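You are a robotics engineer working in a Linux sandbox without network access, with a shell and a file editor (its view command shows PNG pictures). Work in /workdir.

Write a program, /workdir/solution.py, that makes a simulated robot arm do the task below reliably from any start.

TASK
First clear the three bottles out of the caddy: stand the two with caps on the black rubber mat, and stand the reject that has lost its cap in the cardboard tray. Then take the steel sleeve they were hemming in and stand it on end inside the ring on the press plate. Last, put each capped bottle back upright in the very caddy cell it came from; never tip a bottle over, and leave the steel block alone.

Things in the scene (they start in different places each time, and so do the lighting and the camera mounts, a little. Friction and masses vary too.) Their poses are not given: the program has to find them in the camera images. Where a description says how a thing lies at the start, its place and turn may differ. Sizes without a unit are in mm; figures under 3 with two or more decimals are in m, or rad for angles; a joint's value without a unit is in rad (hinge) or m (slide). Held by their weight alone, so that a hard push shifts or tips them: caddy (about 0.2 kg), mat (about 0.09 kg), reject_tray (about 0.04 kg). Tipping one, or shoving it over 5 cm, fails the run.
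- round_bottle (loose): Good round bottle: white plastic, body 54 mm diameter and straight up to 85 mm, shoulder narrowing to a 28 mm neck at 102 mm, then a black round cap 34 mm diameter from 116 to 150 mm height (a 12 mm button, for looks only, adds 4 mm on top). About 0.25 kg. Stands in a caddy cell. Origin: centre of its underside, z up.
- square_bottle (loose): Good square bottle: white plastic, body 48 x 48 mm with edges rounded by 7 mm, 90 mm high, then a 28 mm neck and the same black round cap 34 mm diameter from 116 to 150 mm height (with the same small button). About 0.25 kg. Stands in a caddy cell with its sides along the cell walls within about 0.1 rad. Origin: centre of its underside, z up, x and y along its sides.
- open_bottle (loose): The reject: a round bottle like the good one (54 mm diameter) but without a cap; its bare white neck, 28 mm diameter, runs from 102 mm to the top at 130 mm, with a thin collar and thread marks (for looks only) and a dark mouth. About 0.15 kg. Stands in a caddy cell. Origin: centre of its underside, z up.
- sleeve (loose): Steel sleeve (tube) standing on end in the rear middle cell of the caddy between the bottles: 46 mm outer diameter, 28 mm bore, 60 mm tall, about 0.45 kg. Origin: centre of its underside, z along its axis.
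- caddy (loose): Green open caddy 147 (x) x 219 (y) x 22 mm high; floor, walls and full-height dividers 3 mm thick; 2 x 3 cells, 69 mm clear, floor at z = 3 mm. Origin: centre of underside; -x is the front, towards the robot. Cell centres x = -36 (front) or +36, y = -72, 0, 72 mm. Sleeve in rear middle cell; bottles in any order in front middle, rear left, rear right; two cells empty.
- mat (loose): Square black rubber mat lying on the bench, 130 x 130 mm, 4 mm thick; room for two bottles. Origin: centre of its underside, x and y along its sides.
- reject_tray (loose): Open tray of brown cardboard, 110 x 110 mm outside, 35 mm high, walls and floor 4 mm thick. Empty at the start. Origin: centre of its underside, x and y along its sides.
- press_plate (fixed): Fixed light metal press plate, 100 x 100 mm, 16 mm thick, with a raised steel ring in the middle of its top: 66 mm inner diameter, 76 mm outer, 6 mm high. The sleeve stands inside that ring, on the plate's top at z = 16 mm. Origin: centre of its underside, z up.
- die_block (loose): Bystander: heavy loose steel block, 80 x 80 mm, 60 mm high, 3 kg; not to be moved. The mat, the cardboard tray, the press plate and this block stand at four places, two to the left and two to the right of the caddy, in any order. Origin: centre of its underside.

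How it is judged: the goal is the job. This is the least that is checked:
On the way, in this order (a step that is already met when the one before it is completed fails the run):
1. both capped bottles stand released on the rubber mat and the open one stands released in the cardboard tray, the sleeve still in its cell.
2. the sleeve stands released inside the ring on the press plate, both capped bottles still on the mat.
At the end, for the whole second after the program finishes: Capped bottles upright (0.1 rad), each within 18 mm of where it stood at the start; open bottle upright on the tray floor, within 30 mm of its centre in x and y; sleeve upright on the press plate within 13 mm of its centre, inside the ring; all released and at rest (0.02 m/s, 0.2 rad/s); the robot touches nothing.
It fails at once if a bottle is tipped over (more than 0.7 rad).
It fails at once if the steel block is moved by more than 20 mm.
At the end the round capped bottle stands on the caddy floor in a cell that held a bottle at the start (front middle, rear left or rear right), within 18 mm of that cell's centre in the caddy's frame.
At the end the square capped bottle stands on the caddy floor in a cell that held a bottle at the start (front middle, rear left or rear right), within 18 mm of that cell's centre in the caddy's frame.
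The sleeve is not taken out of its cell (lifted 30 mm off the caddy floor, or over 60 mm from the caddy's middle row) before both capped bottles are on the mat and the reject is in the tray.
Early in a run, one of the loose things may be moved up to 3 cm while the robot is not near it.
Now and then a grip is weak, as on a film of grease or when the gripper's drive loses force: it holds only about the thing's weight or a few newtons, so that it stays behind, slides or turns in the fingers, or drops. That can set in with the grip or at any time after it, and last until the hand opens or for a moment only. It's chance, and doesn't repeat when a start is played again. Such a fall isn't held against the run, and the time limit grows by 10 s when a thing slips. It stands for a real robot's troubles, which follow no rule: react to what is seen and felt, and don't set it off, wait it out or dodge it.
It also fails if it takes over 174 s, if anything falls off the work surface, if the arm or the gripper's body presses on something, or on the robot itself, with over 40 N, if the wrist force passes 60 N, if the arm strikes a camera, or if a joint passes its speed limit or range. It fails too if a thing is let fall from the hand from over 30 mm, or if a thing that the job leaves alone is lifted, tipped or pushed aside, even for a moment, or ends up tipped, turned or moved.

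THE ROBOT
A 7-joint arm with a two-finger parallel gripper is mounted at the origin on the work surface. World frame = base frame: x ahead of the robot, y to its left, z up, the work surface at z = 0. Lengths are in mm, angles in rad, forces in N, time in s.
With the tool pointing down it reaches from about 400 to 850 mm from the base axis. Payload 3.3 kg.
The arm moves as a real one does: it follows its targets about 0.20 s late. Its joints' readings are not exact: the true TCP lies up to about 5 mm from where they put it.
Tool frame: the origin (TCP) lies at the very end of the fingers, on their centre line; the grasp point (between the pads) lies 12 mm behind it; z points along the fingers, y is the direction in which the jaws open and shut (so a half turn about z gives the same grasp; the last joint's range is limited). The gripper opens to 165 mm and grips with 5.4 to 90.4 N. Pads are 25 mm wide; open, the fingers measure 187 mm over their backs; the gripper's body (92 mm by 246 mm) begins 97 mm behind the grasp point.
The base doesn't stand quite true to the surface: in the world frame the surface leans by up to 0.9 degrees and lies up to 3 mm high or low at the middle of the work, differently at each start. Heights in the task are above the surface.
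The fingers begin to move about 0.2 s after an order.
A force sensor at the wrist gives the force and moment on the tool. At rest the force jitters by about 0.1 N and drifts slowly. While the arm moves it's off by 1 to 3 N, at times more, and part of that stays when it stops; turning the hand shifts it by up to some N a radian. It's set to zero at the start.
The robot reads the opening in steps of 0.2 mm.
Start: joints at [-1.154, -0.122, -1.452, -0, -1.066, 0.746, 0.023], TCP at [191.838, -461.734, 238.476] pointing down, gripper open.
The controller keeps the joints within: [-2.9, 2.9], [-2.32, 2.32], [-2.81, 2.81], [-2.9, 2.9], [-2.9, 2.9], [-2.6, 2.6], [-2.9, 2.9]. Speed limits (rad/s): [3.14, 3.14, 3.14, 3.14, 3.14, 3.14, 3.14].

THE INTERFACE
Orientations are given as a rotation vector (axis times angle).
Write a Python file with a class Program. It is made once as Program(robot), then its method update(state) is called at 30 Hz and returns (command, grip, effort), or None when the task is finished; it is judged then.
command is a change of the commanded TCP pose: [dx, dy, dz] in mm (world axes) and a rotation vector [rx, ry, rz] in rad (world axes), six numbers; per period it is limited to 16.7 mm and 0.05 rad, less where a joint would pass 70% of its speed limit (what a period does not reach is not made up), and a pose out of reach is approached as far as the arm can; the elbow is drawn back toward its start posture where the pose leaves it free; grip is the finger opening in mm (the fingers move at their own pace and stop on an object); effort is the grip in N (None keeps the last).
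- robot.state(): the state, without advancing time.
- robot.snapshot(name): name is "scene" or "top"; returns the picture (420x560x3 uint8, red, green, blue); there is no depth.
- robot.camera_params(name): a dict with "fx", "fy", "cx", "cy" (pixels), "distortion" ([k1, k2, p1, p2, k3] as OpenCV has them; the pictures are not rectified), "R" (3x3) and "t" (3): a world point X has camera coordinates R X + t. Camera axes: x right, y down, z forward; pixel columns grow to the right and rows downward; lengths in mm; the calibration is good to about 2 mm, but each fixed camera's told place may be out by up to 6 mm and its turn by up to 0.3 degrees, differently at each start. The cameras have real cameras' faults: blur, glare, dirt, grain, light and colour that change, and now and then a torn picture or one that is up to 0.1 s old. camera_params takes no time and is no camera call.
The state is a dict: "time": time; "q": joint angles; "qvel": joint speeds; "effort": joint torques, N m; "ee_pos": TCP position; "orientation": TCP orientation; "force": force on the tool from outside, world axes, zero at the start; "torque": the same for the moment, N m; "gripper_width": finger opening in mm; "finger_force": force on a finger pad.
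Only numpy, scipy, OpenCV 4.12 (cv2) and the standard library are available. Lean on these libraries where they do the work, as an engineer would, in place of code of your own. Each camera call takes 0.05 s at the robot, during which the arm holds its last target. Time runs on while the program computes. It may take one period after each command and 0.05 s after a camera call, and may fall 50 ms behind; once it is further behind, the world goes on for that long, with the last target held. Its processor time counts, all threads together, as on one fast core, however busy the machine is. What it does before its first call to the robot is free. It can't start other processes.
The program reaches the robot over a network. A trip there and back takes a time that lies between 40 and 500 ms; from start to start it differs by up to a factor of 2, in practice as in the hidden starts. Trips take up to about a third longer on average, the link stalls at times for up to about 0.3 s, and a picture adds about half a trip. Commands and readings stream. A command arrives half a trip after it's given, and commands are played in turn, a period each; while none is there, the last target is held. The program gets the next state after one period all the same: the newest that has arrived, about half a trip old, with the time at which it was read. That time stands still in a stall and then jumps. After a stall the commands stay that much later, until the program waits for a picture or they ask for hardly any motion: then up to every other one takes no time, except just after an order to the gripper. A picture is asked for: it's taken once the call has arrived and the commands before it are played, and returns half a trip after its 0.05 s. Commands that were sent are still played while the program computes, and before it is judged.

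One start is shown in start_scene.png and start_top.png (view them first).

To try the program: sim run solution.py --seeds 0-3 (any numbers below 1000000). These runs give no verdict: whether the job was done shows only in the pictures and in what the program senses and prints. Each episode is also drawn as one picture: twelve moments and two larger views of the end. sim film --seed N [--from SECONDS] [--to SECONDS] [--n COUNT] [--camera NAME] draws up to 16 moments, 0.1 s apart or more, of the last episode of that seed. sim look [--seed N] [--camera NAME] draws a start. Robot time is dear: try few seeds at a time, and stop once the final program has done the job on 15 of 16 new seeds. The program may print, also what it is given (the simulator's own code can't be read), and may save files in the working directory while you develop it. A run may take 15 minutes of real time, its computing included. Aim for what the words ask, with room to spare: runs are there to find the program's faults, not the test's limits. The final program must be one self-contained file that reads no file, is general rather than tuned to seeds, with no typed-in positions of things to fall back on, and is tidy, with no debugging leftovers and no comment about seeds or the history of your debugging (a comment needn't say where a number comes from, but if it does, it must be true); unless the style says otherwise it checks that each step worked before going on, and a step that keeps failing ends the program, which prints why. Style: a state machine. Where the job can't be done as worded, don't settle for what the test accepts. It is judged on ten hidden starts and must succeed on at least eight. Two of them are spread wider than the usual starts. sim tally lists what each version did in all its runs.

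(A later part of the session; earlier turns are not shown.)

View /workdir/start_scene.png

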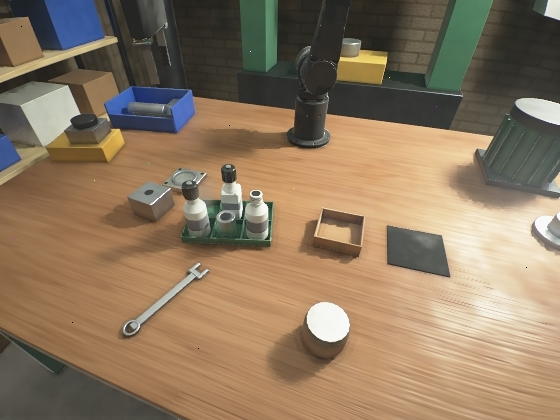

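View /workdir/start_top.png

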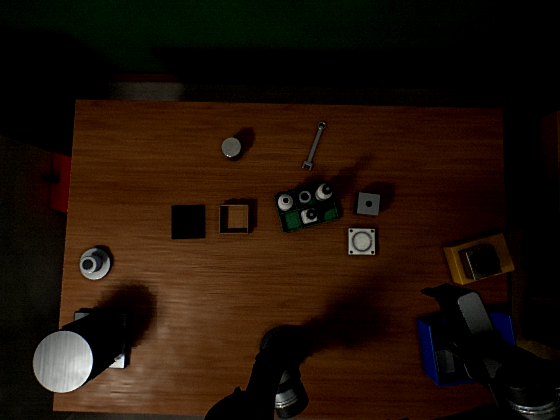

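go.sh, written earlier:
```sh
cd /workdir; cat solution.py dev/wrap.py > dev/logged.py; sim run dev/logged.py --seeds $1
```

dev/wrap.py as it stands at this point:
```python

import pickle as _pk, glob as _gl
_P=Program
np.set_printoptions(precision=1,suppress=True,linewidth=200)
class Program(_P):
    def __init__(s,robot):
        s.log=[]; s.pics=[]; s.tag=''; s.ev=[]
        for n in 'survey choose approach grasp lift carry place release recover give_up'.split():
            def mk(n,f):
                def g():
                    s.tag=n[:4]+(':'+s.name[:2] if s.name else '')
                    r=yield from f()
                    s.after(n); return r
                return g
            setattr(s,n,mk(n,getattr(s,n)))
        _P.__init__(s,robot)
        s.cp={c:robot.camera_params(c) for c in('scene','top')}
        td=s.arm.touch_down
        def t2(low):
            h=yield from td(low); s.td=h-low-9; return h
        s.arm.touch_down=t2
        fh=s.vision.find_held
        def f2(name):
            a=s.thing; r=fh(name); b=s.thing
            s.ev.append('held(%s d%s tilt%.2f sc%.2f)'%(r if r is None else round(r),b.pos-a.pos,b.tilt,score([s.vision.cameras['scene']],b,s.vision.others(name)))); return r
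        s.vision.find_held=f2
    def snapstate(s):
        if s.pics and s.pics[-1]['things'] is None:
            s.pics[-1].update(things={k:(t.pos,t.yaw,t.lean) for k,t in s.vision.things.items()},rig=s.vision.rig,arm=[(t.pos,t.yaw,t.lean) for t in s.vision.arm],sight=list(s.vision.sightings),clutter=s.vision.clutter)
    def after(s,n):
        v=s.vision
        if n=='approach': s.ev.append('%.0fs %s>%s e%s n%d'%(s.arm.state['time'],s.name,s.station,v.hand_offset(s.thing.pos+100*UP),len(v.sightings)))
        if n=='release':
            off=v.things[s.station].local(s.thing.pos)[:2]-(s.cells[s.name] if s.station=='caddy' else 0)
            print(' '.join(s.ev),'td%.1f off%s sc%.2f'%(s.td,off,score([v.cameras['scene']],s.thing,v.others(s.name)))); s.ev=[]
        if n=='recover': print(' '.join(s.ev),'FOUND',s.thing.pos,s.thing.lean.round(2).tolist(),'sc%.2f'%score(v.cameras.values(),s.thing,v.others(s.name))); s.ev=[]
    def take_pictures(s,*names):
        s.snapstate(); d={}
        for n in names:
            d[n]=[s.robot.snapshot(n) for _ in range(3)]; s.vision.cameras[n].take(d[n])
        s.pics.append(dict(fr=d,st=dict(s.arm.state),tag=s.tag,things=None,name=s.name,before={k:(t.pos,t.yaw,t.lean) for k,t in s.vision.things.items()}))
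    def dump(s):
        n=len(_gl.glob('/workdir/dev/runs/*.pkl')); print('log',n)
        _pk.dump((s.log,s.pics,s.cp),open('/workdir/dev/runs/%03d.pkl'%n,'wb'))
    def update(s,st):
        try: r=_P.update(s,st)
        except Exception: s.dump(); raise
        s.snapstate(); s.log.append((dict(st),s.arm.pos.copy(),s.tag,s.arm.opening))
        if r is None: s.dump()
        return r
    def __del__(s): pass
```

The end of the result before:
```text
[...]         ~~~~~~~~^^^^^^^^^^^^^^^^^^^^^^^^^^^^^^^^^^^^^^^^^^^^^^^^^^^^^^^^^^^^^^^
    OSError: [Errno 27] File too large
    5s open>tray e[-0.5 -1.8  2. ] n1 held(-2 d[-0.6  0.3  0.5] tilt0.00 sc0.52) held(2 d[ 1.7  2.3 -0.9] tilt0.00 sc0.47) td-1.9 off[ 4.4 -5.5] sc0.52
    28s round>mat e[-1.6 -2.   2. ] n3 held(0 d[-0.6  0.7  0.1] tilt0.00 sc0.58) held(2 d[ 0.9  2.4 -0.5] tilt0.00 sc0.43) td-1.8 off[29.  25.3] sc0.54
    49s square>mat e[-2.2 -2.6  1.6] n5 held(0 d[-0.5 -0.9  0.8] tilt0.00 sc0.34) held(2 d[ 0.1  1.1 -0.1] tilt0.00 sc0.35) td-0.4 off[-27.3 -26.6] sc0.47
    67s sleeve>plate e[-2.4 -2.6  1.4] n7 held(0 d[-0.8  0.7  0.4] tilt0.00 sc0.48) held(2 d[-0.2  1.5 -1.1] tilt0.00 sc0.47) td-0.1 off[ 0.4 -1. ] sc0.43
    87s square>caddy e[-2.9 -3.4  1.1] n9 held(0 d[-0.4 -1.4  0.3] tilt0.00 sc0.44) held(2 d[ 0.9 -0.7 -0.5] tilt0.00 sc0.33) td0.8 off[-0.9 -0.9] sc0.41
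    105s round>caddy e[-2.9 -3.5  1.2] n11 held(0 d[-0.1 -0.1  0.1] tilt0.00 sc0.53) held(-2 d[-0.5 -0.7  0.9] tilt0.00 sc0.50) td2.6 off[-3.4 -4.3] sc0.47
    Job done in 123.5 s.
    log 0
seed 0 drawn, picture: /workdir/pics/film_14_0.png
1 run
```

View /workdir/pics/film_14_0.png

```bash
cd /workdir; wc -l solution.py dev/wrap.py; grep -n "^def \|^class " solution.py | tr '\n' ' '; ls -la dev/runs; rm dev/runs/*; python3 - <<'E'
s=open('dev/wrap.py').read()
s=s.replace("d[n]=[s.robot.snapshot(n) for _ in range(3)]; s.vision.cameras[n].take(d[n])","a,b,c=[s.robot.snapshot(n) for _ in range(3)]; s.vision.cameras[n].take([a,b,c]); d[n]=np.maximum(np.minimum(a, b), np.minimum(np.maximum(a, b), c))")
s=s.replace("        _pk.dump((s.log,s.pics,s.cp)","        for i,p in enumerate(s.pics):\n            for c in p['fr']:\n                f='/workdir/dev/runs/%03d_%02d_%s.jpg'%(n,i,c); cv2.imwrite(f,p['fr'][c][:,:,::-1],[cv2.IMWRITE_JPEG_QUALITY,98,cv2.IMWRITE_JPEG_SAMPLING_FACTOR,cv2.IMWRITE_JPEG_SAMPLING_FACTOR_444]); p['fr'][c]=f\n        _pk.dump((s.log,s.pics,s.cp)")
open('dev/wrap.py','w').write(s)
E
sh dev/go.sh 1-4
```

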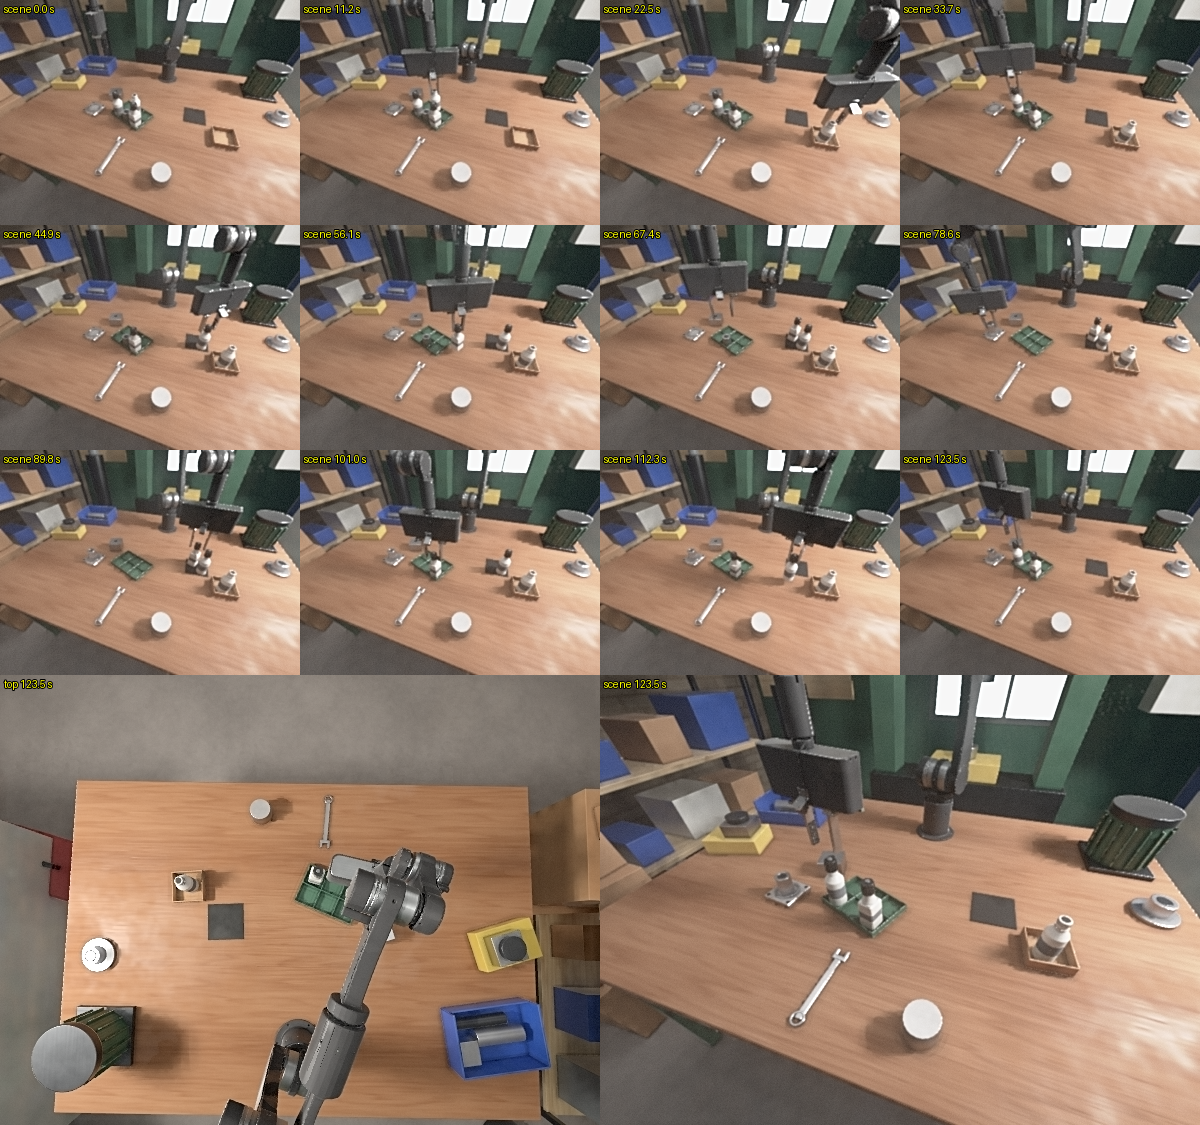

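```text
 1146 solution.py
   51 dev/wrap.py
 1197 total
66:def rot_z(angle): 71:def unit(v): 75:def wrap(angle, period=2 * np.pi): 79:def bearing(v): 83:def line(a, b, step=6.0): 91:def rectangle(hx, hy, z, step=6.0): 96:def circle(radius, z, step=5.0): 102:def posts(hx, hy, z0, z1): 106:def box(hx, hy, z0, z1, x=0.0, y=0.0): 110:def cylinder(radius, z0, z1): 114:def walls(hx, hy, thickness, height): 121:class Shape: 159:def hand_shape(opening): 174:class Thing: 251:class Camera: 300:def edge_field(tone): 312:def sample(image, pixels): 316:def edge_support(camera, thing, edges, shifts): 324:def score(cameras, thing, others): 335:def disc(reach, step=2.0, axes=np.eye(3)[:2]): 341:def search(cameras, thing, others, shifts, turn=0.0): 354:def match_edges(camera, thing, others, window): 372:def edge_errors(camera, thing, matches): 377:def shifting(directions): 382:def refine(cameras, thing, others, ways=SLIDE_AND_TURN): 398:def filter_turned(image, yaw, function): 408:def square_maps(cameras, half, height, yaws): 423:class Vision: 673:def footprint_radius(thing): 677:def plan_route(thing, goal, others, clutter): 708:def route_height(thing, route, others): 716:def clear_yaw(thing, grip, others, preferred): 736:class Trouble(Exception): 740:class Arm: 842:class Program: total 65544
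drwxr-xr-x 2 agent agent     4096 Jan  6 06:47 .
drwxr-xr-x 3 agent agent     4096 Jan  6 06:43 ..
-rw-r--r-- 1 agent agent 67108864 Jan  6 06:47 000.pkl
seed 1: ran (142.98 s, 7.71 s of it while the program computed)
  peaks (forces smoothed over 0.04 s; joint_speed as a share of its limit): {'wrist_N': 12.09, 'joint_speed': 0.29}
  printed:
    6s round>mat e[-1.9 -1.4  2.5] n1 held(0 d[-0.4 -0.6  0.4] tilt0.00 sc0.55) held(0 d[-0.1  0.3  0.1] tilt0.00 sc0.57) td-0.2 off[28.4 27.2] sc0.62
    22s square>mat e[-2.1 -1.4  2.2] n3 held(-3 d[-1.2  0.1  0.7] tilt0.00 sc0.63) held(0 d[-0.8  0.6  0.9] tilt0.00 sc0.40) td0.8 off[-27.  -27.1] sc0.47
    40s open>tray e[-2.2 -1.2  2.3] n5 held(-2 d[-0.3  0.1  0.2] tilt0.00 sc0.60) held(-2 d[-0.3 -0.5  0.9] tilt0.00 sc0.54) td3.0 off[ 0.1 -1.5] sc0.42
    79.0 s, sleeve to plate: it doesn't stand where it should; trying again.
    63s sleeve>plate e[-2.4 -1.3  2.1] n7 held(-2 d[-0.9 -0.2  0.6] tilt0.00 sc0.61) held(2 d[-0.4  1.  -0.4] tilt0.00 sc0.46) td1.5 off[-1.1 -0.7] sc0.41
    82.8 s, sleeve to plate: it can't be found standing; trying again.
     FOUND [ 461.2 -262.7   16. ] [0.0, 0.0] sc0.33
     FOUND [ 472.1 -253.    19.1] [-0.2, -0.07] sc0.33
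    101.6 s, sleeve to plate: it doesn't stand where it should; trying again.
    90s sleeve>plate e[-2.2 -1.4  1.5] n9 held(-2 d[-7.2  1.8  5.9] tilt0.20 sc0.50) td7.6 off[-3.7 -4.1] sc0.38
     FOUND [ 459.5 -265.8   16. ] [0.0, 0.0] sc0.32
    109s square>caddy e[-2.8 -1.5  1.8] n11 held(0 d[-0.2 -0.6  0.1] tilt0.00 sc0.45) held(0 d[ 0.  -1.6  0.3] tilt0.00 sc0.58) td1.2 off[1.9 0.5] sc0.50
    126s round>caddy e[-3.  -1.6  1.8] n13 held(0 d[-0.2 -0.2  0.1] tilt0.00 sc0.61) held(-2 d[-0.6 -0.6  0.6] tilt0.00 sc0.57) td1.4 off[0.1 0.4] sc0.58
    Job done in 141.5 s.
    log 2
seed 2: ran (151.28 s, 6.96 s of it while the program computed)
  peaks (forces smoothed over 0.04 s; joint_speed as a share of its limit): {'wrist_N': 17.66, 'joint_speed': 0.31}
  printed:
    22.5 s, open to tray: it doesn't stand where it should; trying again.
    5s open>tray e[-3.  -0.1  3.5] n1 held(-2 d[-0.6 -0.   0.5] tilt0.00 sc0.54) held(0 d[-1.4  1.9  0.2] tilt0.00 sc0.54) td0.1 off[-1.7 -0.2] sc0.41
     FOUND [ 408.  -259.3    4. ] [0.0, 0.0] sc0.44
    30s square>mat e[-3.4 -0.5  3.9] n3 held(0 d[-1.9  0.9  0.7] tilt0.00 sc0.43) held(0 d[-0.7  0.   0.4] tilt0.00 sc0.32) td0.7 off[ 25.6 -27.8] sc0.37
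    50s round>mat e[-4.2 -0.8  3.1] n5 held(-2 d[-0.6 -0.2  0.4] tilt0.00 sc0.59) held(0 d[-1.4  1.   0.5] tilt0.00 sc0.49) td0.1 off[-27.3  26.6] sc0.57
    80.2 s, sleeve to plate: it slid 9 mm in the fingers; trying again.
    71s sleeve>plate e[-4.7 -0.9  2.8] n7 held(9 d[-0.3  0.6 -9.2] tilt0.00 sc0.68) FOUND [676.8   9.3   3. ] [0.0, 0.0] sc0.70
    90s sleeve>plate e[-4.7 -0.8  2.8] n8 held(-2 d[-0.8  0.5  0.3] tilt0.00 sc0.67) held(2 d[ 0.1 -0.5 -0.2] tilt0.00 sc0.45) td-0.4 off[ 2.1 -0.3] sc0.55
    111s round>caddy e[-6.5 -0.2  1.9] n10 held(-2 d[-0.8  0.1  0.6] tilt0.00 sc0.51) held(2 d[ 1.2 -1.5 -0.2] tilt0.00 sc0.50) td1.1 off[-0.3 -1.1] sc0.57
    133s square>caddy e[-6.8 -0.4  1.5] n12 held(0 d[-0.5  0.3  0. ] tilt0.00 sc0.33) held(0 d[ 1.3 -1.  -0.1] tilt0.00 sc0.29) td0.4 off[-1.5  1. ] sc0.47
    Job done in 149.8 s.
    log 3
seed 3: ran (123.7 s, 6.51 s of it while the program computed)
  peaks (forces smoothed over 0.04 s; joint_speed as a share of its limit): {'wrist_N': 17.82, 'joint_speed': 0.35}
  printed:
    5s round>mat e[-2.1 -0.6  3.5] n1 held(0 d[-0.5  0.2  0.4] tilt0.00 sc0.49) held(2 d[ 1.  -1.  -0.9] tilt0.00 sc0.52) td1.0 off[27.7 26.8] sc0.63
    24s square>mat e[-3.1 -1.3  3.5] n3 held(0 d[-0.1 -0.3  0.3] tilt0.00 sc0.29) held(0 d[ 0.8 -1.3 -0.5] tilt0.00 sc0.36) td0.7 off[-29.2 -24.3] sc0.47
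    60.5 s, open to tray: it doesn't stand where it should; trying again.
    42s open>tray e[-3.6 -1.6  2.8] n5 held(-2 d[-0.3  0.4  0.1] tilt0.00 sc0.50) held(-2 d[-1.4  0.7  1. ] tilt0.00 sc0.53) td-0.2 off[-0.5 -1.8] sc0.43
     FOUND [ 489.5 -316.8    4. ] [0.0, 0.0] sc0.45
    68s sleeve>plate e[-3.5 -1.6  3.2] n7 held(0 d[-1.2  1.3  0.2] tilt0.00 sc0.48) held(3 d[-0.2  1.5 -1. ] tilt0.00 sc0.46) td-0.8 off[ 0.6 -0.2] sc0.44
    86s square>caddy e[-4.5 -2.4  3.1] n9 held(2 d[ 0.2 -0.7 -0.2] tilt0.00 sc0.48) held(0 d[ 1.4 -1.8  0.3] tilt0.00 sc0.35) td-0.9 off[-3.8 -0.2] sc0.35
    105s round>caddy e[-4.2 -2.6  2.6] n11 held(0 d[-0.2 -0.3  0.1] tilt0.00 sc0.53) held(-3 d[-1.8  1.1  1.5] tilt0.00 sc0.51) td-0.1 off[ 0.6 -1.1] sc0.54
    Job done in 122.3 s.
    log 1
seed 4: ran (98.98 s, 8.66 s of it while the program computed)
  peaks (forces smoothed over 0.04 s; joint_speed as a share of its limit): {'wrist_N': 23.9, 'joint_speed': 0.23}
  printed:
    6s square>mat e[-3.6 -1.7  5.7] n1 held(0 d[ 0.  -2.1  0.3] tilt0.00 sc0.44) held(0 d[-0.2 -0.2  0.3] tilt0.00 sc0.42) td-0.6 off[27.2 29.1] sc0.45
    37.7 s, open to tray: it doesn't stand where it should; trying again.
    22s open>tray e[-2.7 -1.7  4. ] n3 held(0 d[-0.4  0.5  0.2] tilt0.00 sc0.59) held(-2 d[-1.3  0.5  1. ] tilt0.00 sc0.51) td1.9 off[-1.6  0.4] sc0.34
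     FOUND [ 387.9 -168.9    4. ] [0.0, 0.0] sc0.40
    45s round>mat e[-2.6 -1.9  3.3] n5 held(0 d[-0.  -0.1  0. ] tilt0.00 sc0.50) held(0 d[-0.4 -0.4  0.5] tilt0.00 sc0.54) td-0.1 off[-27.1 -31. ] sc0.57
    78.0 s, sleeve to plate: it doesn't stand where it should; trying again.
    61s sleeve>plate e[-2.8 -1.9  3.1] n7 held(0 d[-0.4  0.7  0.3] tilt0.00 sc0.54) held(-2 d[-1.2  1.2  0.4] tilt0.00 sc0.37) td2.3 off[-1.2 -4.8] sc0.39
    81.6 s, sleeve to plate: it can't be found standing; trying again.
     FOUND [ 476.4 -318.8   16. ] [0.0, 0.0] sc0.29
    85.2 s, sleeve to plate: it can't be found standing; trying again.
     FOUND [ 476.4 -318.8   16. ] [0.0, 0.0] sc0.28
    88.5 s, sleeve to plate: it can't be found standing; trying again.
     FOUND [ 476.4 -318.8   16. ] [0.0, 0.0] sc0.29
    92.0 s, sleeve to plate: it can't be found standing; trying again.
     FOUND [ 476.4 -318.8   16. ] [0.0, 0.0] sc0.29
    Giving up on sleeve to plate: it can't be found standing.
     FOUND [ 476.4 -318.8   16. ] [0.0, 0.0] sc0.29
    log 0
seed 1 drawn, picture: /workdir/pics/film_18_1.png
seed 2 drawn, picture: /workdir/pics/film_18_2.png
seed 3 drawn, picture: /workdir/pics/film_18_3.png
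seed 4 drawn, picture: /workdir/pics/film_18_4.png
4 run
```

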